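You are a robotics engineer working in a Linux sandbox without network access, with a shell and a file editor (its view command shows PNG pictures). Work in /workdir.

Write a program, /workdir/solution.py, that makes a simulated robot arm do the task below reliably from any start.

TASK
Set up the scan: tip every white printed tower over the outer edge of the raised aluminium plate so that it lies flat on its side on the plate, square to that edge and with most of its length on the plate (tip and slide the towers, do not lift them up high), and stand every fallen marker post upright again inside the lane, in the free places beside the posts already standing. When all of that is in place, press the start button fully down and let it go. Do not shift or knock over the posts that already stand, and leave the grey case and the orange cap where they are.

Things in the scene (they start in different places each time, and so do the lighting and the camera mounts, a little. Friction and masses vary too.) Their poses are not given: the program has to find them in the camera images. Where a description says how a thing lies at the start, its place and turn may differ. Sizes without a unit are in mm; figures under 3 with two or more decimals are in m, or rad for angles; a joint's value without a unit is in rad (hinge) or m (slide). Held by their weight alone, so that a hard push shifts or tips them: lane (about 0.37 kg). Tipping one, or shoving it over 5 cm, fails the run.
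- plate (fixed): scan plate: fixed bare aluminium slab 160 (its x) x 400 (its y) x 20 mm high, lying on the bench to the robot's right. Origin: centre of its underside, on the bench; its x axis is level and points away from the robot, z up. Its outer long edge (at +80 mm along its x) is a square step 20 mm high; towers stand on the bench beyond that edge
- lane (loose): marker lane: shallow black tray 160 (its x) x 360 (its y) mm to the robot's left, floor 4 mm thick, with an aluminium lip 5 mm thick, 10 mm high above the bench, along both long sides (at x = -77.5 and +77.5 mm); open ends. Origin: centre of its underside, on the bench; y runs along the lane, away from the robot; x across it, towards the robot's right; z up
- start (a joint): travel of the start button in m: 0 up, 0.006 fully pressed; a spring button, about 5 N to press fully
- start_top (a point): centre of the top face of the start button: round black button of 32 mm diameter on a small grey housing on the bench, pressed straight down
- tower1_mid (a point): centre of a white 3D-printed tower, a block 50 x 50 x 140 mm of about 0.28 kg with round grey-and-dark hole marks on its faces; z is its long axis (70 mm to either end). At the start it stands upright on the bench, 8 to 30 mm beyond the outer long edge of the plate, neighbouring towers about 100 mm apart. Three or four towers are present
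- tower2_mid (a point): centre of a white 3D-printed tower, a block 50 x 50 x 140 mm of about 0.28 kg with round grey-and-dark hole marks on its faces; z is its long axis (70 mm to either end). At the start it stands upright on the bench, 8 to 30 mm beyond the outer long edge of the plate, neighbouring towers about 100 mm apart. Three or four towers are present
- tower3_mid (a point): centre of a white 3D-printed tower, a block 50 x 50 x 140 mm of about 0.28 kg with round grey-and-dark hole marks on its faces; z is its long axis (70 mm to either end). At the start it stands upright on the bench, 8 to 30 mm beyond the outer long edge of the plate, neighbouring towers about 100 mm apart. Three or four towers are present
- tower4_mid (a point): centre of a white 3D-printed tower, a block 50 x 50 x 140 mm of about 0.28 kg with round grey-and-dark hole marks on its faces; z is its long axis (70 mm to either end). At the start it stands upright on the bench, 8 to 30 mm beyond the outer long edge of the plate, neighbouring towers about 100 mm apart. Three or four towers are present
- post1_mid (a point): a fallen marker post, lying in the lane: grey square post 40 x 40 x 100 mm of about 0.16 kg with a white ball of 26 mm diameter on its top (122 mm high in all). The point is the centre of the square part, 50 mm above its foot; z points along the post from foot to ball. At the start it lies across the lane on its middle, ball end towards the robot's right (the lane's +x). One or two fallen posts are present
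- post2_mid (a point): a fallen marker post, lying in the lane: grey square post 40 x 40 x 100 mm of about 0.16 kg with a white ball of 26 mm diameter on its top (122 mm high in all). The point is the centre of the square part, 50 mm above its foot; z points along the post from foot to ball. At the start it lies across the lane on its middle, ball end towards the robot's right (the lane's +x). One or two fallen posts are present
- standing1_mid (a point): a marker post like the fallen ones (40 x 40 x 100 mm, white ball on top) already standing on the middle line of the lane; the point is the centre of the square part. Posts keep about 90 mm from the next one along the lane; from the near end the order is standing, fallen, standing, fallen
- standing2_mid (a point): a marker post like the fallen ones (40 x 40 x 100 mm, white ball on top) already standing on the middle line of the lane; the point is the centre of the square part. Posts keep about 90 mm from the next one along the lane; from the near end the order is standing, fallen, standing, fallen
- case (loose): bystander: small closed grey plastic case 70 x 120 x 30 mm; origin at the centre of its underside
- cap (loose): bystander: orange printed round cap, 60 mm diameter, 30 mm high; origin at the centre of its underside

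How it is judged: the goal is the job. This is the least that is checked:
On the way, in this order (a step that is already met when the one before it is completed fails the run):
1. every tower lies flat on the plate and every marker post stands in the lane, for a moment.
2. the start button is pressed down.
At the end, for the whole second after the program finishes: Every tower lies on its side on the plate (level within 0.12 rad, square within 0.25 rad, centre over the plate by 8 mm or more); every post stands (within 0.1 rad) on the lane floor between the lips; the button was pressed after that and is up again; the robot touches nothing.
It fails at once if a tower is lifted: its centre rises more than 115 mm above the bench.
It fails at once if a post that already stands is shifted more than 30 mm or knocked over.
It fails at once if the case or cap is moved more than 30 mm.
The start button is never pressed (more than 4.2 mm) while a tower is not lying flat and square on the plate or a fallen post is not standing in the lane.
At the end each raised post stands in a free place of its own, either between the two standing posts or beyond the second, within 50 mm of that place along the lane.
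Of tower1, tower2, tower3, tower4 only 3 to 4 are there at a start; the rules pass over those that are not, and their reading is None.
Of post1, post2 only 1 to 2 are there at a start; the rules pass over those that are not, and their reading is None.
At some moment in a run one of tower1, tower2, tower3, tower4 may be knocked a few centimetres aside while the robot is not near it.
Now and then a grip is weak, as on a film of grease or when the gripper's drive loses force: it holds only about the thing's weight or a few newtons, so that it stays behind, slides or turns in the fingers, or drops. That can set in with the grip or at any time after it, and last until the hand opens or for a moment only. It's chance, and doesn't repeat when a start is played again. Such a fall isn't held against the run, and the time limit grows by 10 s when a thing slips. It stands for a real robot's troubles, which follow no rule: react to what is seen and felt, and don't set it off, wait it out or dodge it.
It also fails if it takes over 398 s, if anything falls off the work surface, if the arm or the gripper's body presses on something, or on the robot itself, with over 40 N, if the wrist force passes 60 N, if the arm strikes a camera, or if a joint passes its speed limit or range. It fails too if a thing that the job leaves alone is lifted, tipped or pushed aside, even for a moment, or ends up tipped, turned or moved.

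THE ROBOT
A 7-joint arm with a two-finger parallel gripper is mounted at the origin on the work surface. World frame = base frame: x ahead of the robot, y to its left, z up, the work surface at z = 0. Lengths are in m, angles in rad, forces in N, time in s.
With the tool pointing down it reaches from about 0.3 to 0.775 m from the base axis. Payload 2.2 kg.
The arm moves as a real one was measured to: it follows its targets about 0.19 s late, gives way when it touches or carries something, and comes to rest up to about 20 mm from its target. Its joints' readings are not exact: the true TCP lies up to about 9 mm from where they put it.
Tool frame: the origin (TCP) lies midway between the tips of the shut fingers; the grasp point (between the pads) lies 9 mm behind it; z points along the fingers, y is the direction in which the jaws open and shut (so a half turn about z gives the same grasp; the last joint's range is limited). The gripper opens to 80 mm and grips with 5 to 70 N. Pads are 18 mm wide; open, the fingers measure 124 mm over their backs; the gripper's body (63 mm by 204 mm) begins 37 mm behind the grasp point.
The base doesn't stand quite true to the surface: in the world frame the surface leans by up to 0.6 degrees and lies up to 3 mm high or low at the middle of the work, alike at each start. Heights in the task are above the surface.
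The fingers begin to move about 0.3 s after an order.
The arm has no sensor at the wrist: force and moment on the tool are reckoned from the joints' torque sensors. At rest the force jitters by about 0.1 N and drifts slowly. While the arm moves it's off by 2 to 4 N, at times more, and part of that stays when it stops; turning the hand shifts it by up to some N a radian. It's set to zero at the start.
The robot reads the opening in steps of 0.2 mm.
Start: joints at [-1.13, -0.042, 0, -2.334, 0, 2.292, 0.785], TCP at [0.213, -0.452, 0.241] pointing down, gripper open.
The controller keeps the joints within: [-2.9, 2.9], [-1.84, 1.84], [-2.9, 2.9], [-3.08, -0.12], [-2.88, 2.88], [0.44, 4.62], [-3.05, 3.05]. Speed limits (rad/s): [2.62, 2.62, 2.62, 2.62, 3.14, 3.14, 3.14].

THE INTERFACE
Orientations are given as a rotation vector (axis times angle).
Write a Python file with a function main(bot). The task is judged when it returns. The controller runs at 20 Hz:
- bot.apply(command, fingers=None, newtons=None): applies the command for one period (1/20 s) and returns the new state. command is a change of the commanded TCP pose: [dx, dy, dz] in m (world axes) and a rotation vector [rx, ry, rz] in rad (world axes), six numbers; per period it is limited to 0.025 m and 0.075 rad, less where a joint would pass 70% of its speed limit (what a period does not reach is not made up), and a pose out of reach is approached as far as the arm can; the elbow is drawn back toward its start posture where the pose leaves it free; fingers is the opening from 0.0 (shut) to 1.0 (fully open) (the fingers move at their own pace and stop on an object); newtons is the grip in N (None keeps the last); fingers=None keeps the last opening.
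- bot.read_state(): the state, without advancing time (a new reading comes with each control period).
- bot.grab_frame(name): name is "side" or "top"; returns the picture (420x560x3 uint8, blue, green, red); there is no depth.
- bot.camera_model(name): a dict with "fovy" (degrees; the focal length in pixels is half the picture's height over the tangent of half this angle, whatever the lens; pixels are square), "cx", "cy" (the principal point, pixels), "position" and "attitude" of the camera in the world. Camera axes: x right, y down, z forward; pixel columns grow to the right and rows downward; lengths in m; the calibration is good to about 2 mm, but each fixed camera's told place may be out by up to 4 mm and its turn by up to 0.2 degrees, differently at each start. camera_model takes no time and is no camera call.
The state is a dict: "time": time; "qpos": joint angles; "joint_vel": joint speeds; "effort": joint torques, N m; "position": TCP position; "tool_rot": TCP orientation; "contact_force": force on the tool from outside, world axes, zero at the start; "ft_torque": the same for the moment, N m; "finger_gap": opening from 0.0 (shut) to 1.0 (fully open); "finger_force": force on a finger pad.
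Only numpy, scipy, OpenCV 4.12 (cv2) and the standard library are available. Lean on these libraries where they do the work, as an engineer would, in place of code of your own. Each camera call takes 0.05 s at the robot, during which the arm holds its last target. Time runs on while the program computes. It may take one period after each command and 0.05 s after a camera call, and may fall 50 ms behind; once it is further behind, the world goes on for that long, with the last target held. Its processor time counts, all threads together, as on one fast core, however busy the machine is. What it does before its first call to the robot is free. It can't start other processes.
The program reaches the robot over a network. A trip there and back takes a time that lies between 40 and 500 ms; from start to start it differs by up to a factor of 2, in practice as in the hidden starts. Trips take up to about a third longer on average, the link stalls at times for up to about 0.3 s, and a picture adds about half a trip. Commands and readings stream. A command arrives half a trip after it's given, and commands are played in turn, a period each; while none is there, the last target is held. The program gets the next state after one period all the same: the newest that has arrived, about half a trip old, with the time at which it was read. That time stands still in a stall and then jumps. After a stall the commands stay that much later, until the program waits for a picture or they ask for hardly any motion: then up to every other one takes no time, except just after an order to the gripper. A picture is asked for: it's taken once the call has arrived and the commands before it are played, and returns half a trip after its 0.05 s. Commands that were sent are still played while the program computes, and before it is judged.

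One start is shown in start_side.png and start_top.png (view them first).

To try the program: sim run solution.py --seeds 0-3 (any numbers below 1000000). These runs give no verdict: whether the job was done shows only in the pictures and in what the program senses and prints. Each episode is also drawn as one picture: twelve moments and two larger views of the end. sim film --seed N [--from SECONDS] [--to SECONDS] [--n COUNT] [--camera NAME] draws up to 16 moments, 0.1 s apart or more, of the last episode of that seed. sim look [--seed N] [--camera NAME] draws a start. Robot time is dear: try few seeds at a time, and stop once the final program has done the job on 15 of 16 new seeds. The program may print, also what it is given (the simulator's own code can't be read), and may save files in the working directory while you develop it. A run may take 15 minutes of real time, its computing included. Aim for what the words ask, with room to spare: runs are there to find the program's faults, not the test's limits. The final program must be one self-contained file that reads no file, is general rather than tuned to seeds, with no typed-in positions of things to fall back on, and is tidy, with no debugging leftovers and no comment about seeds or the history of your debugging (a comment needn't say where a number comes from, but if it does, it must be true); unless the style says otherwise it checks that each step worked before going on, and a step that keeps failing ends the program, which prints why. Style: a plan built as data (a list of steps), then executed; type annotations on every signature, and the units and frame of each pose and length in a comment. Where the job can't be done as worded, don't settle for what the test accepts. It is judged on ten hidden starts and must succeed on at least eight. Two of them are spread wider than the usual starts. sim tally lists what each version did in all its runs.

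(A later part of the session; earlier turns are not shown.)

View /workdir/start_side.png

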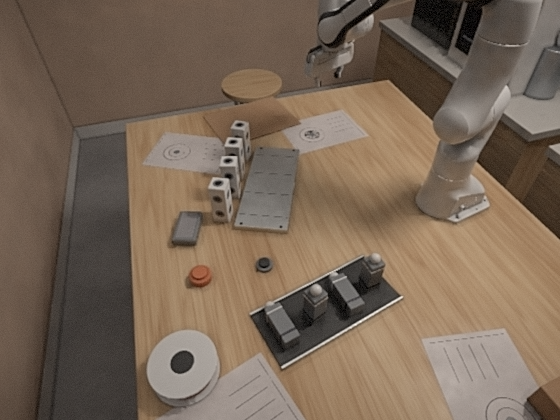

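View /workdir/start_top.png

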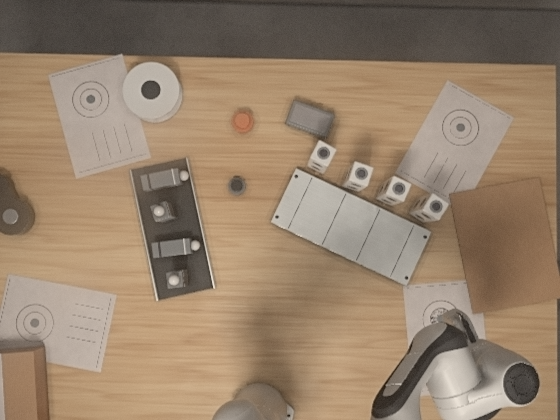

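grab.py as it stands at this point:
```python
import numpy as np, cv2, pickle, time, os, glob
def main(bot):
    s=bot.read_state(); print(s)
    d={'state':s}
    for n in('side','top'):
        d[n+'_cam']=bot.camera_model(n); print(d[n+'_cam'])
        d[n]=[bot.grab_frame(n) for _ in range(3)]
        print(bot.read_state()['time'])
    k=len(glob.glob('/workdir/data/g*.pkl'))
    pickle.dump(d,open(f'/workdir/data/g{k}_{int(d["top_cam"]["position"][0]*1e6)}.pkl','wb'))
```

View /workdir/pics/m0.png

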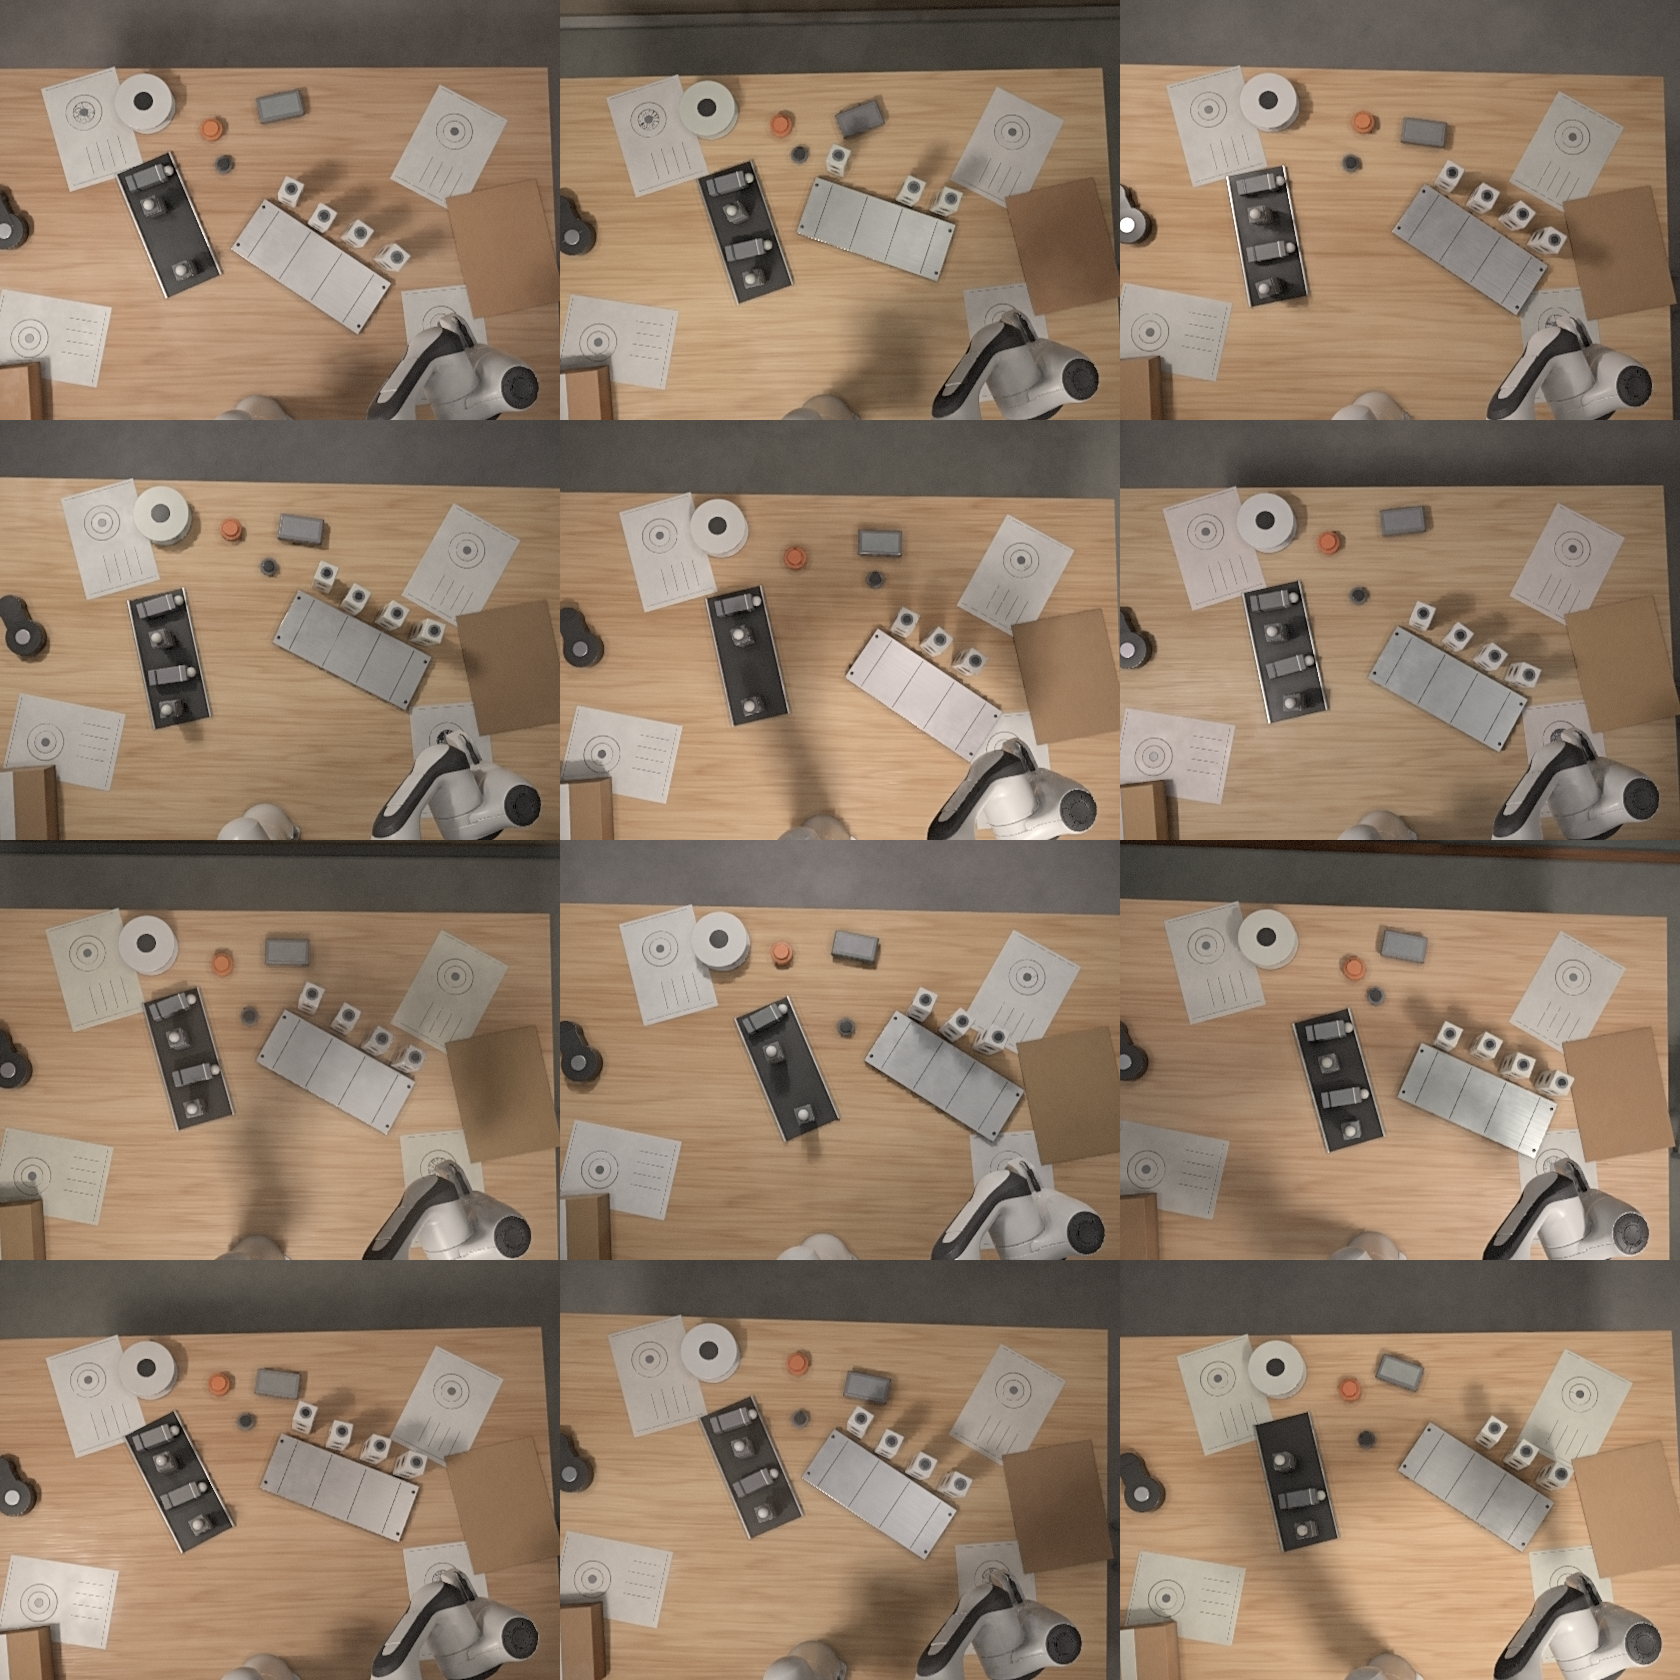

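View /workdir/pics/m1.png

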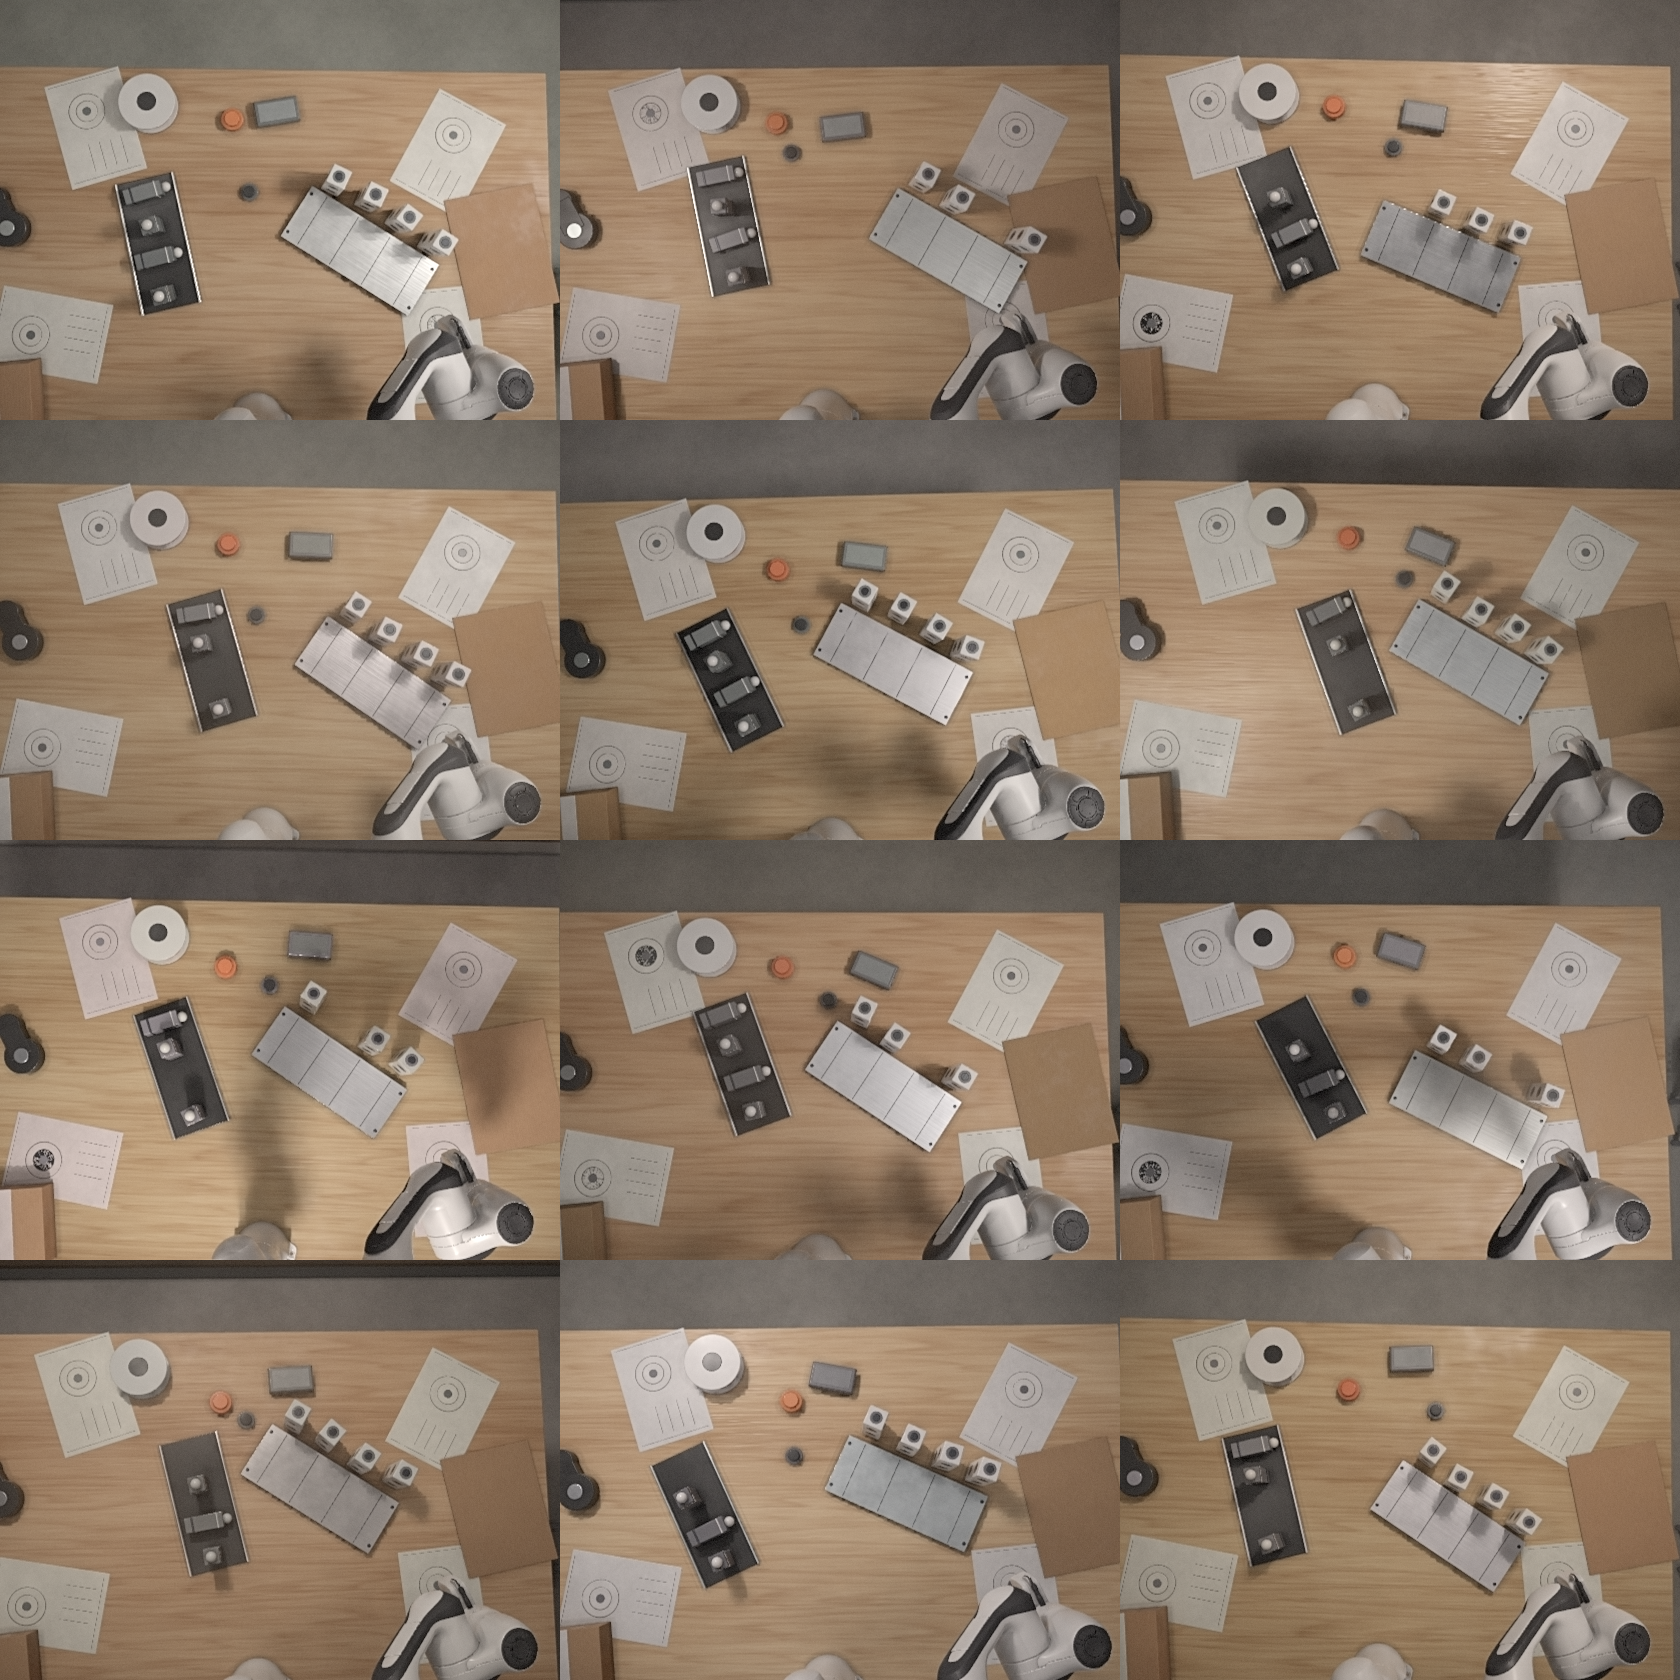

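```bash
cd /workdir; cat > exp1.py <<'E'
import numpy as np, cv2, pickle, glob
from scipy.spatial.transform import Rotation as R
def rot(yaw,tilt=0):  # jaws along yaw+90deg; body leans toward +x of yaw frame
    return R.from_euler('z',yaw)*R.from_euler('y',tilt)*R.from_euler('x',np.pi)
def main(bot):
    s=bot.read_state(); log=[]; shots=[]
    C=dict(p=s['position'].copy(),r=R.from_rotvec(s['tool_rot']))
    def step(p,r,f=None):
        s=bot.apply(np.r_[p-C['p'],(r*C['r'].inv()).as_rotvec()],f); C['p']=p;C['r']=r
        log.append((p.copy(),r.as_rotvec(),s)); return s
    def hold(n,f=None):
        for i in range(n): s=step(C['p'],C['r'],f)
        return s
    def move(p,r,v=.2,w=.7):
        p=np.array(p);p0,r0=C['p'],C['r'];d=(r*r0.inv()).as_rotvec()
        n=int(max(np.linalg.norm(p-p0)/v,np.linalg.norm(d)/w,.3)*20*1.5)
        for i in range(1,n+1):
            u=i/n;u=u*u*(3-2*u); step(p0+u*(p-p0),R.from_rotvec(u*d)*r0)
    def shot():
        shots.append((bot.read_state(),bot.grab_frame('top'),bot.grab_frame('side')))
    shot()
    for p,r in [((.5,-.25,.22),rot(-.5)),((.62,-.05,.22),rot(-.5)),((.38,-.1,.2),rot(-.5)),((.55,.2,.22),rot(-1.27)),((.55,.2,.22),rot(-1.27,.75)),((.55,.2,.22),rot(-1.27,-.85)),((.4,.15,.22),rot(-1.27,-.85)),((.4,.15,.22),rot(-1.27,.75))]:
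        move(p,r); out=[]
        for k in range(4):
            s=hold(16); e=np.array(p)-s['position']; er=(r*R.from_rotvec(s['tool_rot']).inv()).as_rotvec()
            out.append(f"{np.round(e*1e3,1)} {np.round(er*1e3)} F{np.round(s['contact_force'],1)}")
            if k<3: move(C['p']+e,R.from_rotvec(er)*C['r'])
        print(p,np.round(s['qpos'],2));print('\n'.join(out))
        shot(); hold(24,0. if s['finger_gap']>.5 else 1.); shot()
    pickle.dump((log,shots,{n:bot.camera_model(n) for n in('top','side')}),open(f'data/e1_{len(glob.glob("data/e1*"))}.pkl','wb'))
E
time sim run exp1.py --seeds 0
```

```text
seed 0: ran (75.07 s, 0.06 s of it while the program computed)
  peaks (forces smoothed over 0.04 s; joint_speed as a share of its limit): {'wrist_N': 0.88, 'joint_speed': 0.71}
  printed:
    (0.5, -0.25, 0.22) [-0.52  0.15  0.06 -2.15 -0.02  2.3   0.84]
    [ 5.1 -1.5  1.6] [ -6.   4. -11.] F[-4.5 -0.1 -1. ]
    [-0.7  0.7  0.3] [ 4.  6. -6.] F[-4.4 -0.2 -0.9]
    [-0.5  1.4  0.4] [10.  3. -3.] F[-3.6 -0.1 -1.3]
    [-0.   1.2  0.3] [ 9. -1. -1.] F[-3.7  0.6 -1.2]
    (0.62, -0.05, 0.22) [-0.11  0.32  0.04 -1.9  -0.02  2.22  1.22]
    [3.  0.6 2.9] [ -6.  16. -14.] F[-3.3  0.6 -0.8]
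    [ 0.1  0.6 -0.1] [ 5. -0. -4.] F[-4.2 -0.3 -0.3]
    [ 0.1  1.5 -0. ] [12. -1. -4.] F[-4.3 -0.3 -0.4]
    [-0.  -0.1 -0. ] [ 2. -0.  6.] F[-3.6 -0.4 -1.1]
    (0.38, -0.1, 0.2) [-0.23 -0.27 -0.03 -2.71 -0.02  2.44  1.04]
    [-2.1 -2.5  1.7] [ -8. -24.  15.] F[-2.2  0.6 -1. ]
    [-0.3  1.1  0.7] [-2. -1.  0.] F[-3.1  1.1 -0.7]
    [0.  0.5 0.1] [ 2. -0. -3.] F[-3.1  0.6 -0.4]
    [0.1 0.7 0. ] [ 4. -1. -3.] F[-3.2  0.3 -0.5]
    (0.55, 0.2, 0.22) [ 0.29  0.22  0.06 -2.05 -0.02  2.27  2.43]
    [3.7 2.  3.5] [ -5.   7. -17.] F[ 1.2  0.3 -0.3]
    [-0.4  1.7 -0.2] [12.  4. -5.] F[ 0.2  0.1 -0.2]
    [-0.   0.2 -0. ] [5. 2. 8.] F[-0.9 -0.5  0.9]
    [ 0.1 -0.5  0.1] [ 3.  1. 14.] F[-0.3 -0.6  0.6]
    (0.55, 0.2, 0.22) [-0.07  0.32  0.23 -1.98  0.77  2.02  1.76]
    [3.8 2.6 5. ] [37.  0. 10.] F[0.5 1.4 1.6]
    [ 0.1  0.2 -0. ] [ 2. -1.  2.] F[0.5 0.4 1.7]
    [ 0.1 -0.6 -0.7] [-6. -2.  2.] F[0.  1.4 1.9]
    [ 0.2 -1.  -1.2] [-10.  -3.   2.] F[0.6 0.7 1.9]
    (0.55, 0.2, 0.22) [ 0.85  0.4  -0.29 -1.9  -0.75  1.9   3.02]
    [3.7 1.3 4.3] [-14. -21. -16.] F[ 0.5 -0.5 -2.3]
    [-2.1  0.9 -0.9] [ 11.   7. -13.] F[ 0.8 -1.  -3.8]
    [-0.3  0.1 -0.2] [ 2.  3. -1.] F[ 1.1 -0.6 -3.8]
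    [ 0.1 -0.   0.1] [0. 2. 2.] F[ 1.3 -1.3 -4.3]
    (0.4, 0.15, 0.22) [ 2.25  0.42 -1.61 -2.47 -0.46  2.12  2.94]
    [-2.9 -0.5 -4.2] [30. -9. -6.] F[ 0.5 -0.9 -2.4]
    [ 1.6 -1.6  3.8] [-23.   2.  19.] F[ 0.4 -0.8 -2.4]
    [ 0.1 -0.4  0.4] [ 1. -0.  1.] F[ 1.4 -0.6 -3.8]
    [ 0.1 -0.2  0.2] [ 1. -1.  0.] F[ 1.7 -1.8 -3.8]
    (0.4, 0.15, 0.22) [ 1.9   0.3  -1.86 -2.47  1.04  1.83  1.46]
    [-0.7  0.2  4.7] [ 14. -13.   8.] F[ 0.1 -0.5  2.7]
    [ 0.2 -1.2  1.1] [ 7. -0. -3.] F[-0.4 -0.9  1.7]
    [ 0.1 -0.   0.1] [ 0. -0.  0.] F[ 0.6 -0.5  0.4]
    [0.1 0.1 0. ] [0. 0. 0.] F[ 0.5 -0.7  0.9]
seed 0 drawn, picture: /workdir/pics/film_3_0.png
1 run

real	0m41.881s
user	0m0.029s
sys	0m0.000s
```

```bash
cd /workdir; cat > v1.py <<'E'
import numpy as np, cv2, pickle,sys
from scipy.spatial.transform import Rotation as R
log,shots,cams=pickle.load(open(sys.argv[1],'rb'))
def proj(c,P):
    f=210/np.tan(np.radians(c['fovy'])/2); q=(np.atleast_2d(P)-c['position'])@R.from_rotvec(c['attitude']).as_matrix()
    return q[:,:2]/q[:,2:]*f+[c['cx'],c['cy']]
for ci,n in ((1,'top'),(2,'side')):
  T=[]
  for sh in shots[1:13]:
    s=sh[0];r=R.from_rotvec(s['tool_rot']);g=s['finger_gap']*.04
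    u=proj(cams[n],s['position']+r.apply([0,0,-.03]))[0].astype(int); K=4;H=52
    im=cv2.copyMakeBorder(sh[ci],H,H,H,H,0)[u[1]:u[1]+2*H,u[0]:u[0]+2*H]
    im=cv2.resize(im,None,fx=K,fy=K,interpolation=cv2.INTER_CUBIC)
    for p in proj(cams[n],s['position']+r.apply([[0,g,0],[0,-g,0]])):
        cv2.circle(im,tuple(np.round((p-u+H+.5)*K-.5).astype(int)),2,(0,0,255),-1)
    T.append(im)
  cv2.imwrite(f'pics/h_{n}.png',np.vstack([np.hstack(T[i*4:i*4+4]) for i in range(3)]))
E
python3 v1.py data/e1_0.pkl
```

View /workdir/pics/h_side.png

View /workdir/pics/h_top.png

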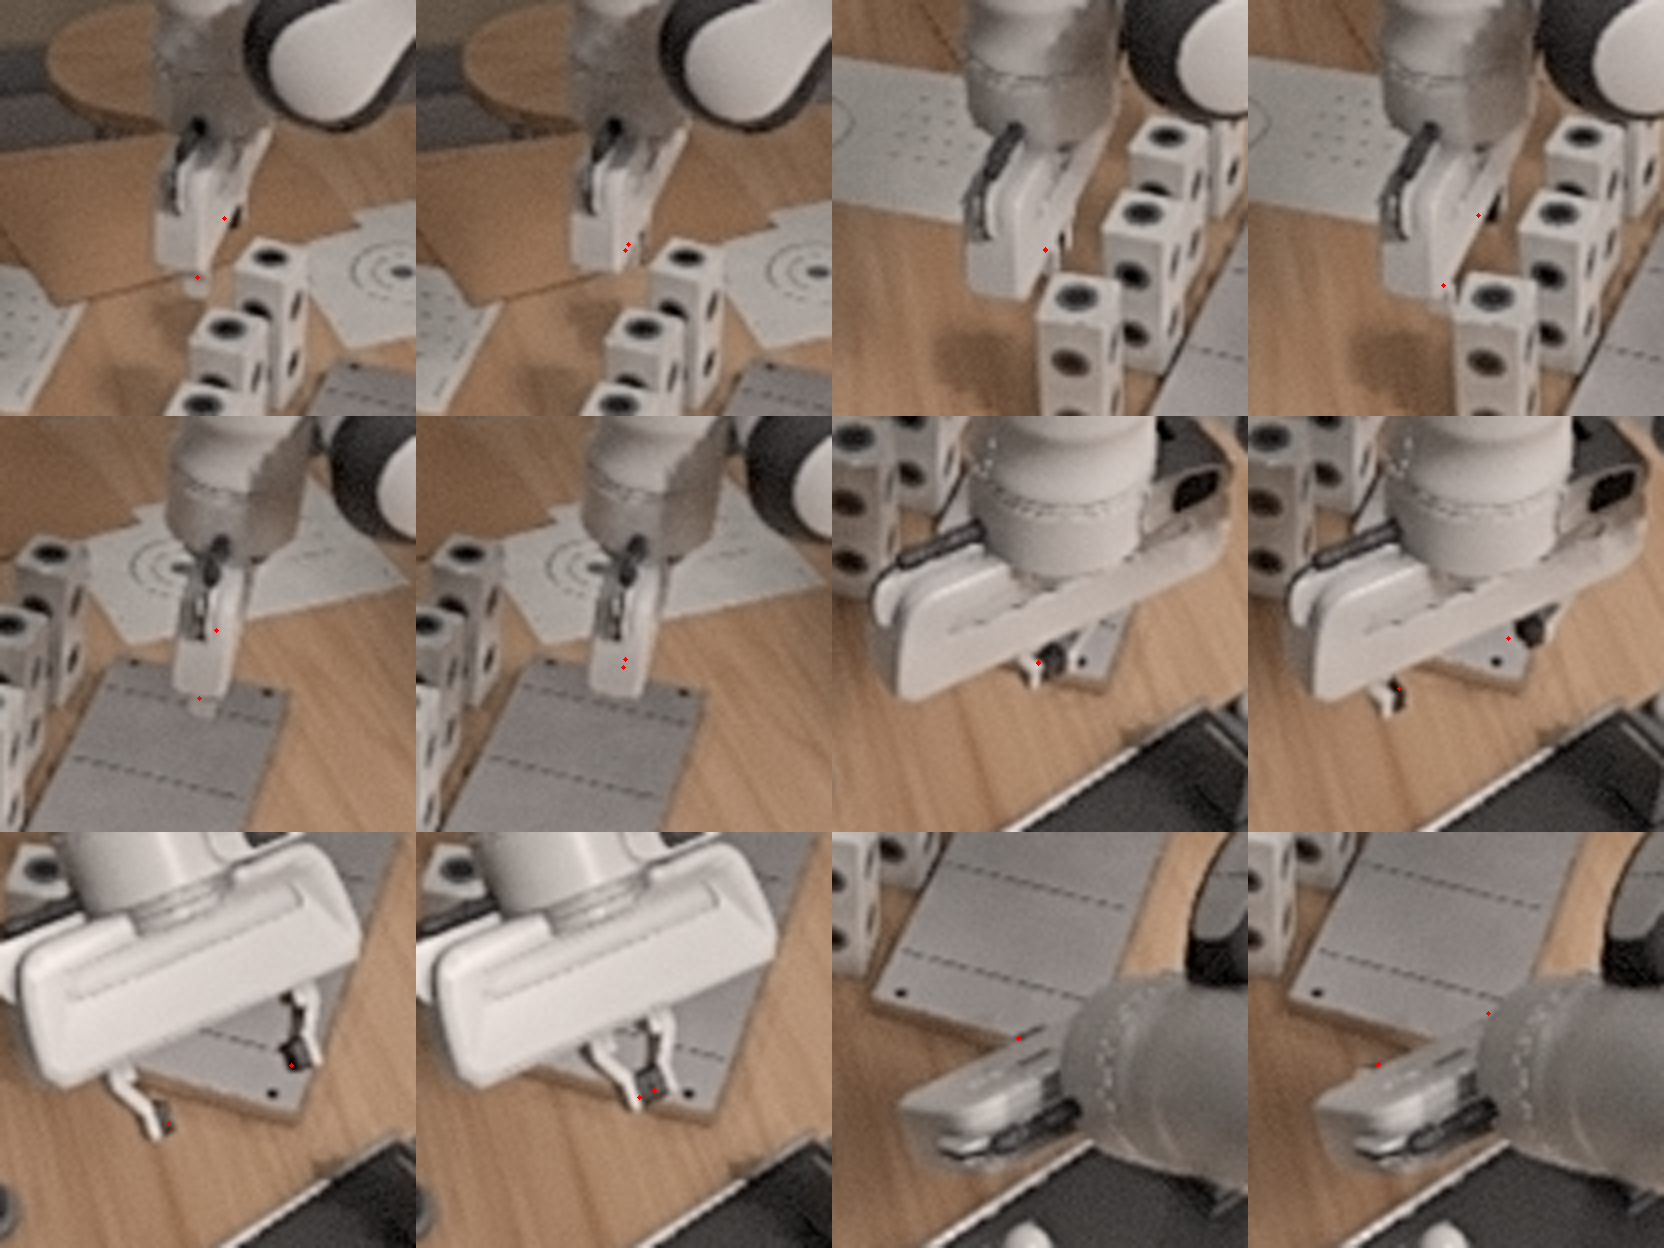

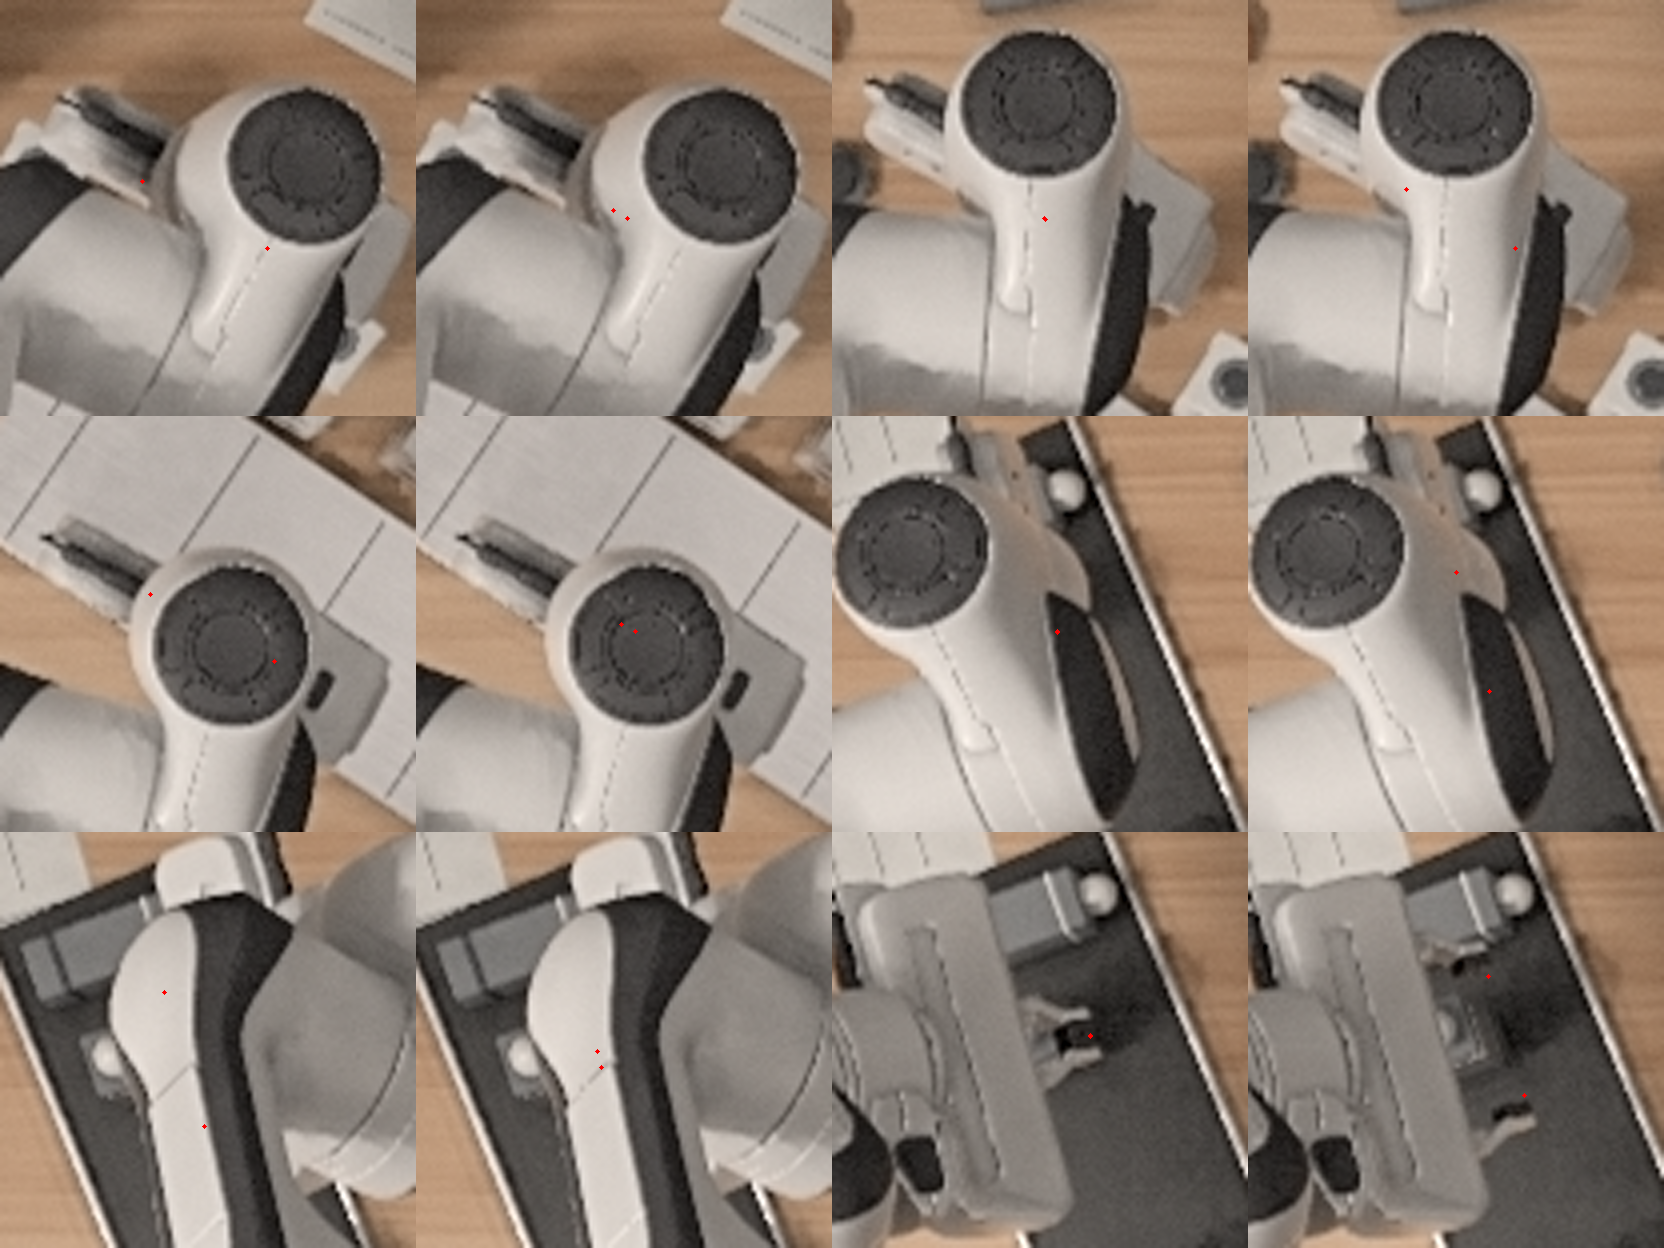

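```bash
cd /workdir; cat > grab.py <<'E'
import pickle, glob
def main(bot):
    d={}
    for n in('side','top'):
        d[n+'_cam']=bot.camera_model(n); d[n]=[bot.grab_frame(n)]
    pickle.dump(d,open(f'/workdir/data/g_{int(d["top_cam"]["position"][0]*1e6)}.pkl','wb'))
E
sim run grab.py --seeds 7-22 | grep -c ran; python3 - <<'E'
import glob,pickle,cv2,numpy as np,os
L=[cv2.imread(f'looks/top_{s}.png').astype(float) for s in range(24)]
for f in glob.glob('data/g*.pkl'):
    d=pickle.load(open(f,'rb')); e=[np.abs(l-d['top'][0]).mean() for l in L]
    os.rename(f,f'data/s{np.argmin(e):02d}.pkl')
from scipy.spatial.transform import Rotation as R
d=pickle.load(open('data/s12.pkl','rb'))
def rect(d,n,z,x0,x1,y0,y1,res):
    c=d[n+'_cam'];X,Y=np.meshgrid(np.arange(x1,x0,-res),np.arange(y1,y0,-res),indexing='ij')
    P=np.stack([X,Y,X*0+z],-1);f=210/np.tan(np.radians(c['fovy'])/2); q=(P-c['position'])@R.from_rotvec(c['attitude']).as_matrix()
    u=(q[...,:2]/q[...,2:]*f+[c['cx'],c['cy']]).astype('f4')
    return cv2.remap(d[n][0],u,None,cv2.INTER_CUBIC)
cv2.imwrite('pics/a.png',np.vstack([rect(d,n,.02,.22,.74,-.55,.45,.0006) for n in('top','side')]))
E
ls data
```

View /workdir/pics/a.png

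```text
16
e1_0.pkl
s00.pkl
s01.pkl
s07.pkl
s08.pkl
s09.pkl
s10.pkl
s11.pkl
s12.pkl
s13.pkl
s14.pkl
s15.pkl
s16.pkl
s17.pkl
s18.pkl
s19.pkl
s20.pkl
s21.pkl
s22.pkl
```

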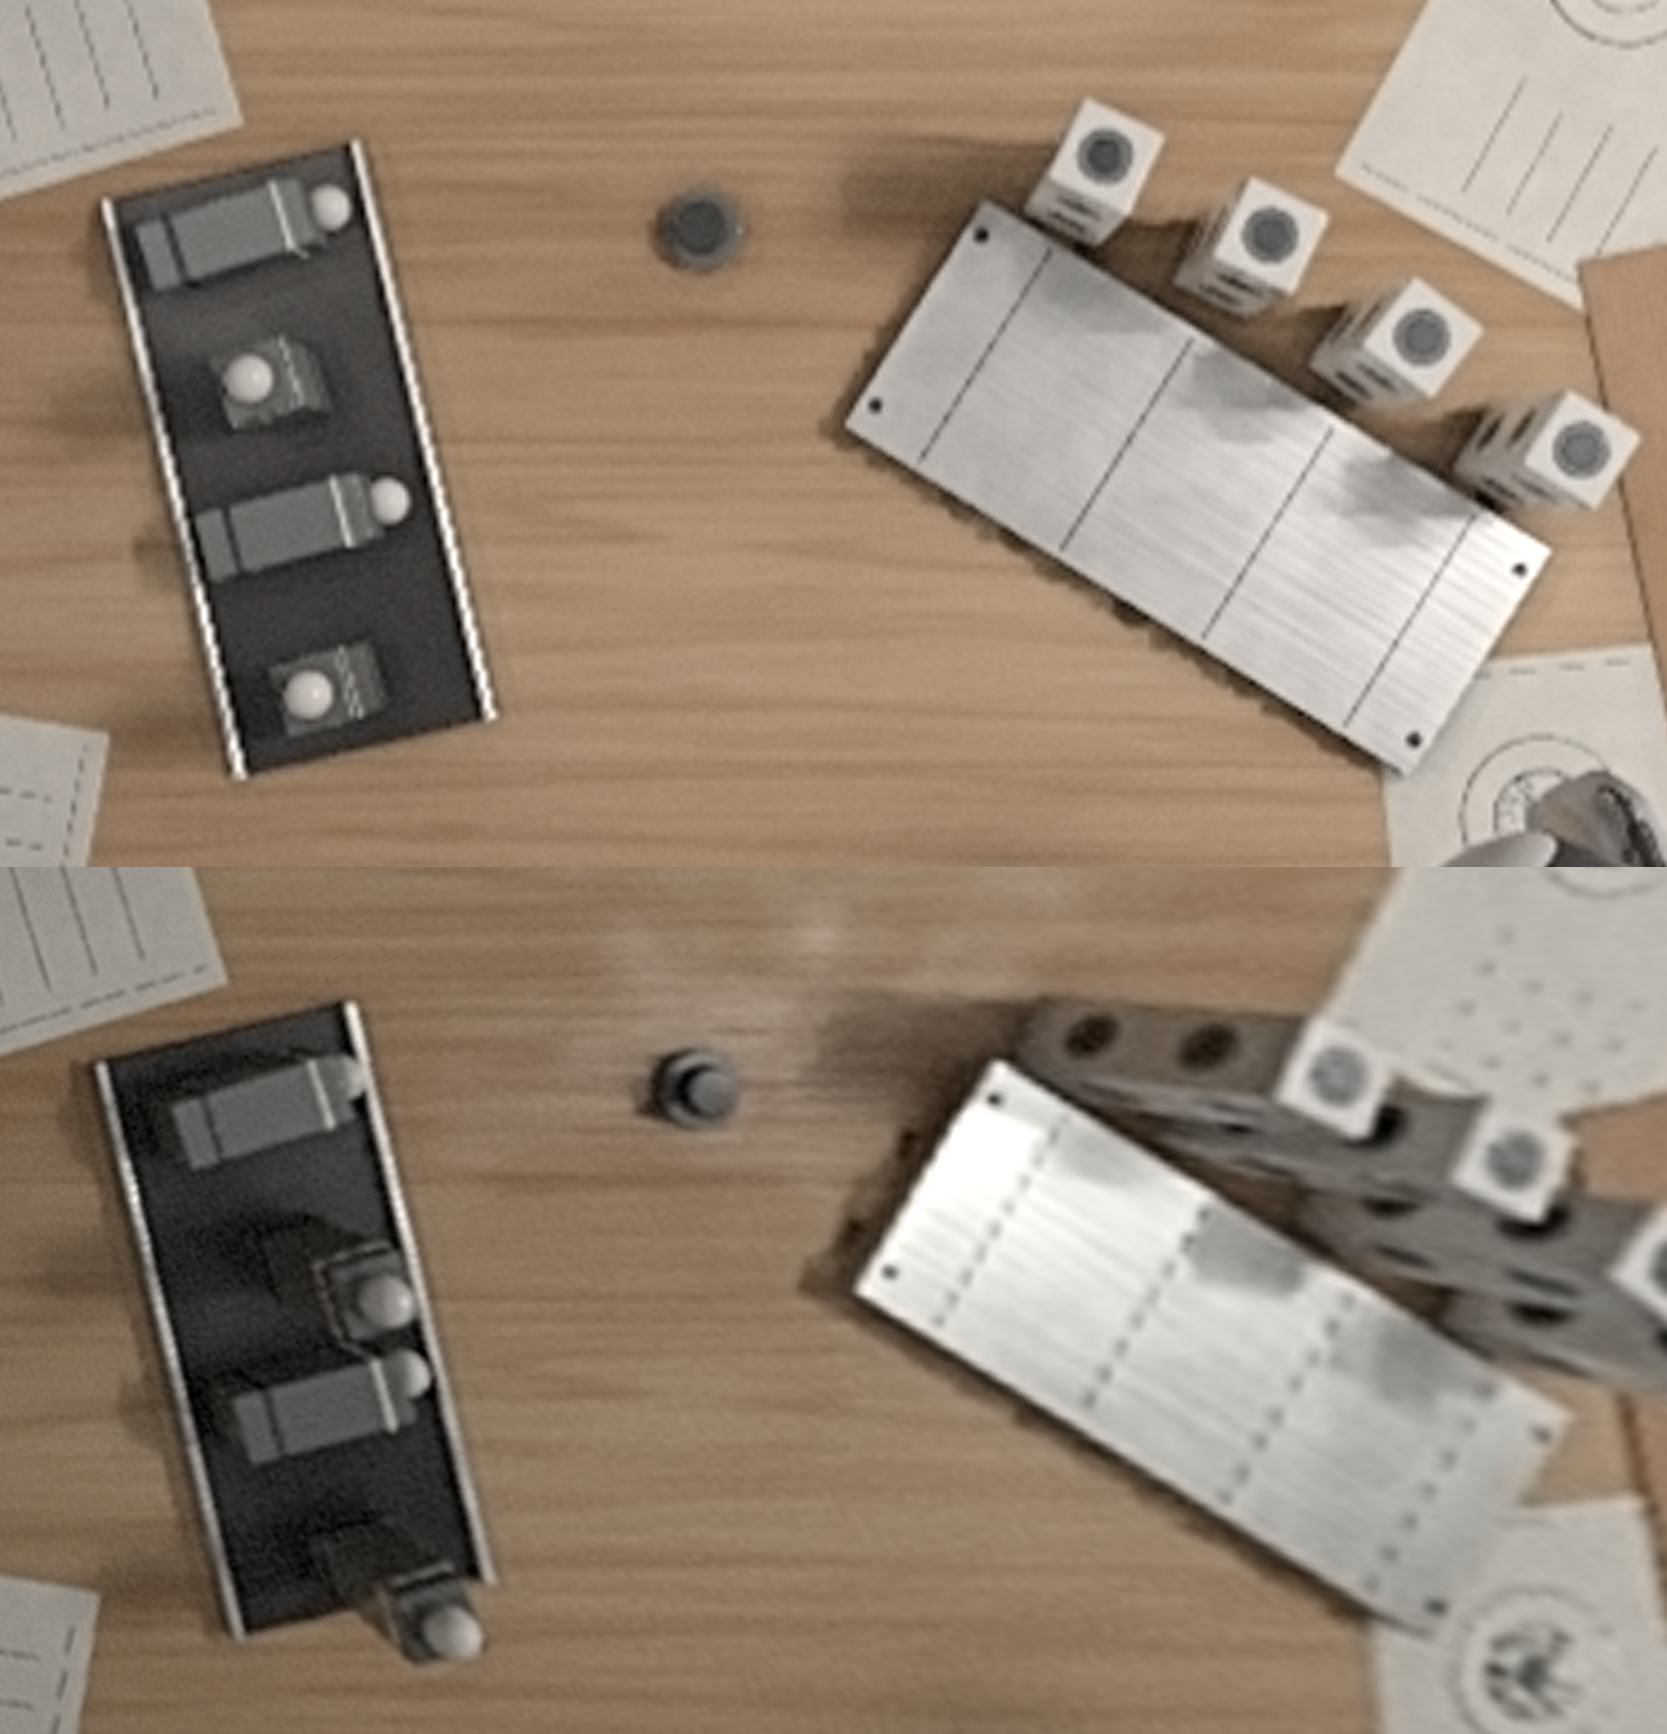

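```bash
cd /workdir; python3 - <<'E'
import pickle,cv2,numpy as np
from scipy.spatial.transform import Rotation as R
# straightness of the bench's far edge (top) and left edge (side)
for s in (0,7,12,16):
    d=pickle.load(open(f'data/s{s:02d}.pkl','rb'))
    for n in('top','side'):
        im=d[n][0].astype('f4'); w=im[...,2]-im[...,0]
        if n=='side': w=w.T; cols=range(130,400,4); lo,hi=100,165
        else: cols=list(range(2,40,3))+list(range(185,530,4)); lo,hi=45,90
        g=np.gradient(cv2.GaussianBlur(w,(0,0),1.),axis=0); P=[]
        for c in cols:
            k=lo+g[lo:hi,c].argmax(); a,b,e=g[k-1:k+2,c]; P.append((c,k+.5*(a-e)/(a-2*b+e)))
        P=np.array(P); 
        for it in range(3):
            q=np.polyfit(P[:,0],P[:,1],2); r=P[:,1]-np.polyval(q,P[:,0]); P=P[abs(r)<3*r.std()]
        print(s,n,'sag px',q[0]*(np.ptp(P[:,0])/2)**2,r.std())
d=pickle.load(open('data/s00.pkl','rb'))
T=[]
for n,b in(('top',(115,145,195,225)),('side',(235,150,315,230)),('top',(265,165,345,245)),('side',(245,280,325,360)),('top',(185,115,265,195)),('side',(190,240,270,320))):
    T.append(cv2.resize(np.mean(d[n],0)[b[1]:b[3],b[0]:b[2]],None,fx=7,fy=7,interpolation=cv2.INTER_CUBIC))
cv2.imwrite('pics/a.png',np.vstack([np.hstack(T[:3]),np.hstack(T[3:])]))
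E
```

View /workdir/pics/a.png

```text
0 top sag px 0.08301839303382558 0.048413277458273
0 side sag px -0.022067075168833186 0.06531373494287639
7 top sag px 0.04861635851767942 0.07563287913720516
7 side sag px 0.00768777221758779 0.0514345140391274
12 top sag px -0.02641125325573664 0.0542679948409305
12 side sag px 0.0026046179304175855 0.06760222654722033
16 top sag px 0.04844313860151249 0.06396397815235177
16 side sag px -0.027735012079063683 0.07077655923106646
[ WARN:0@0.341] global loadsave.cpp:1063 imwrite_ Unsupported depth image for selected encoder is fallbacked to CV_8U.
```

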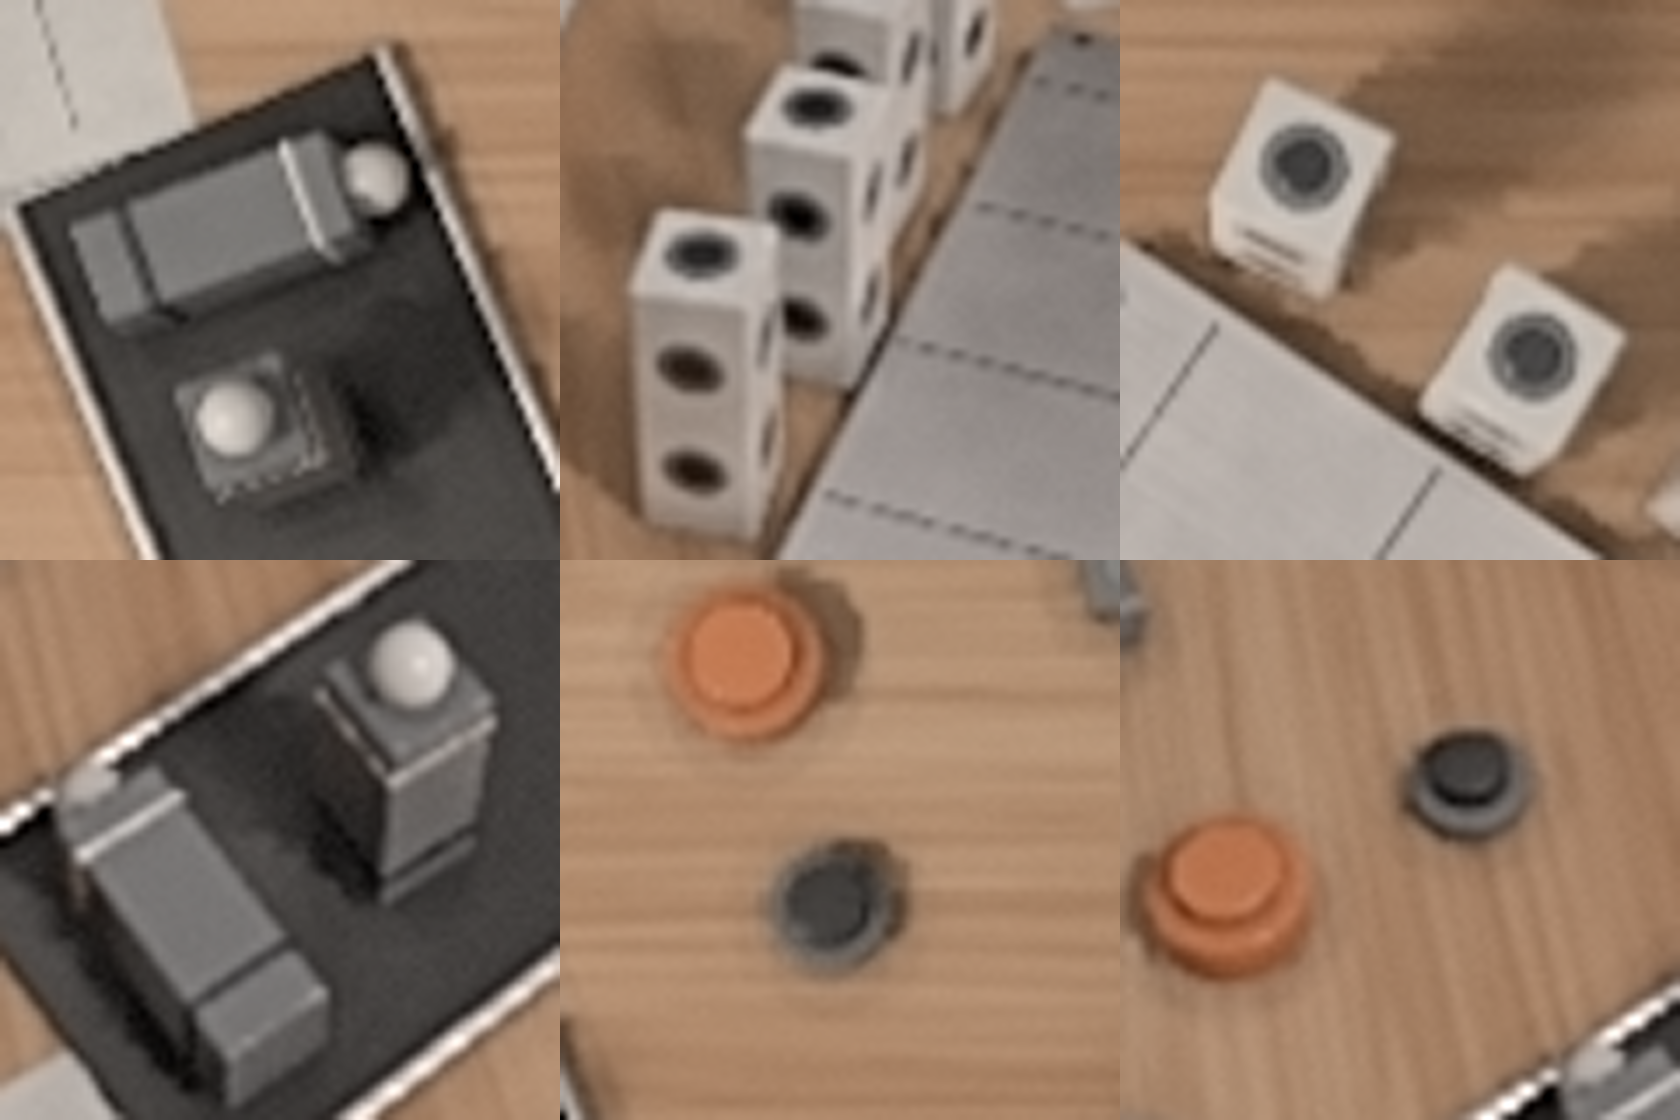

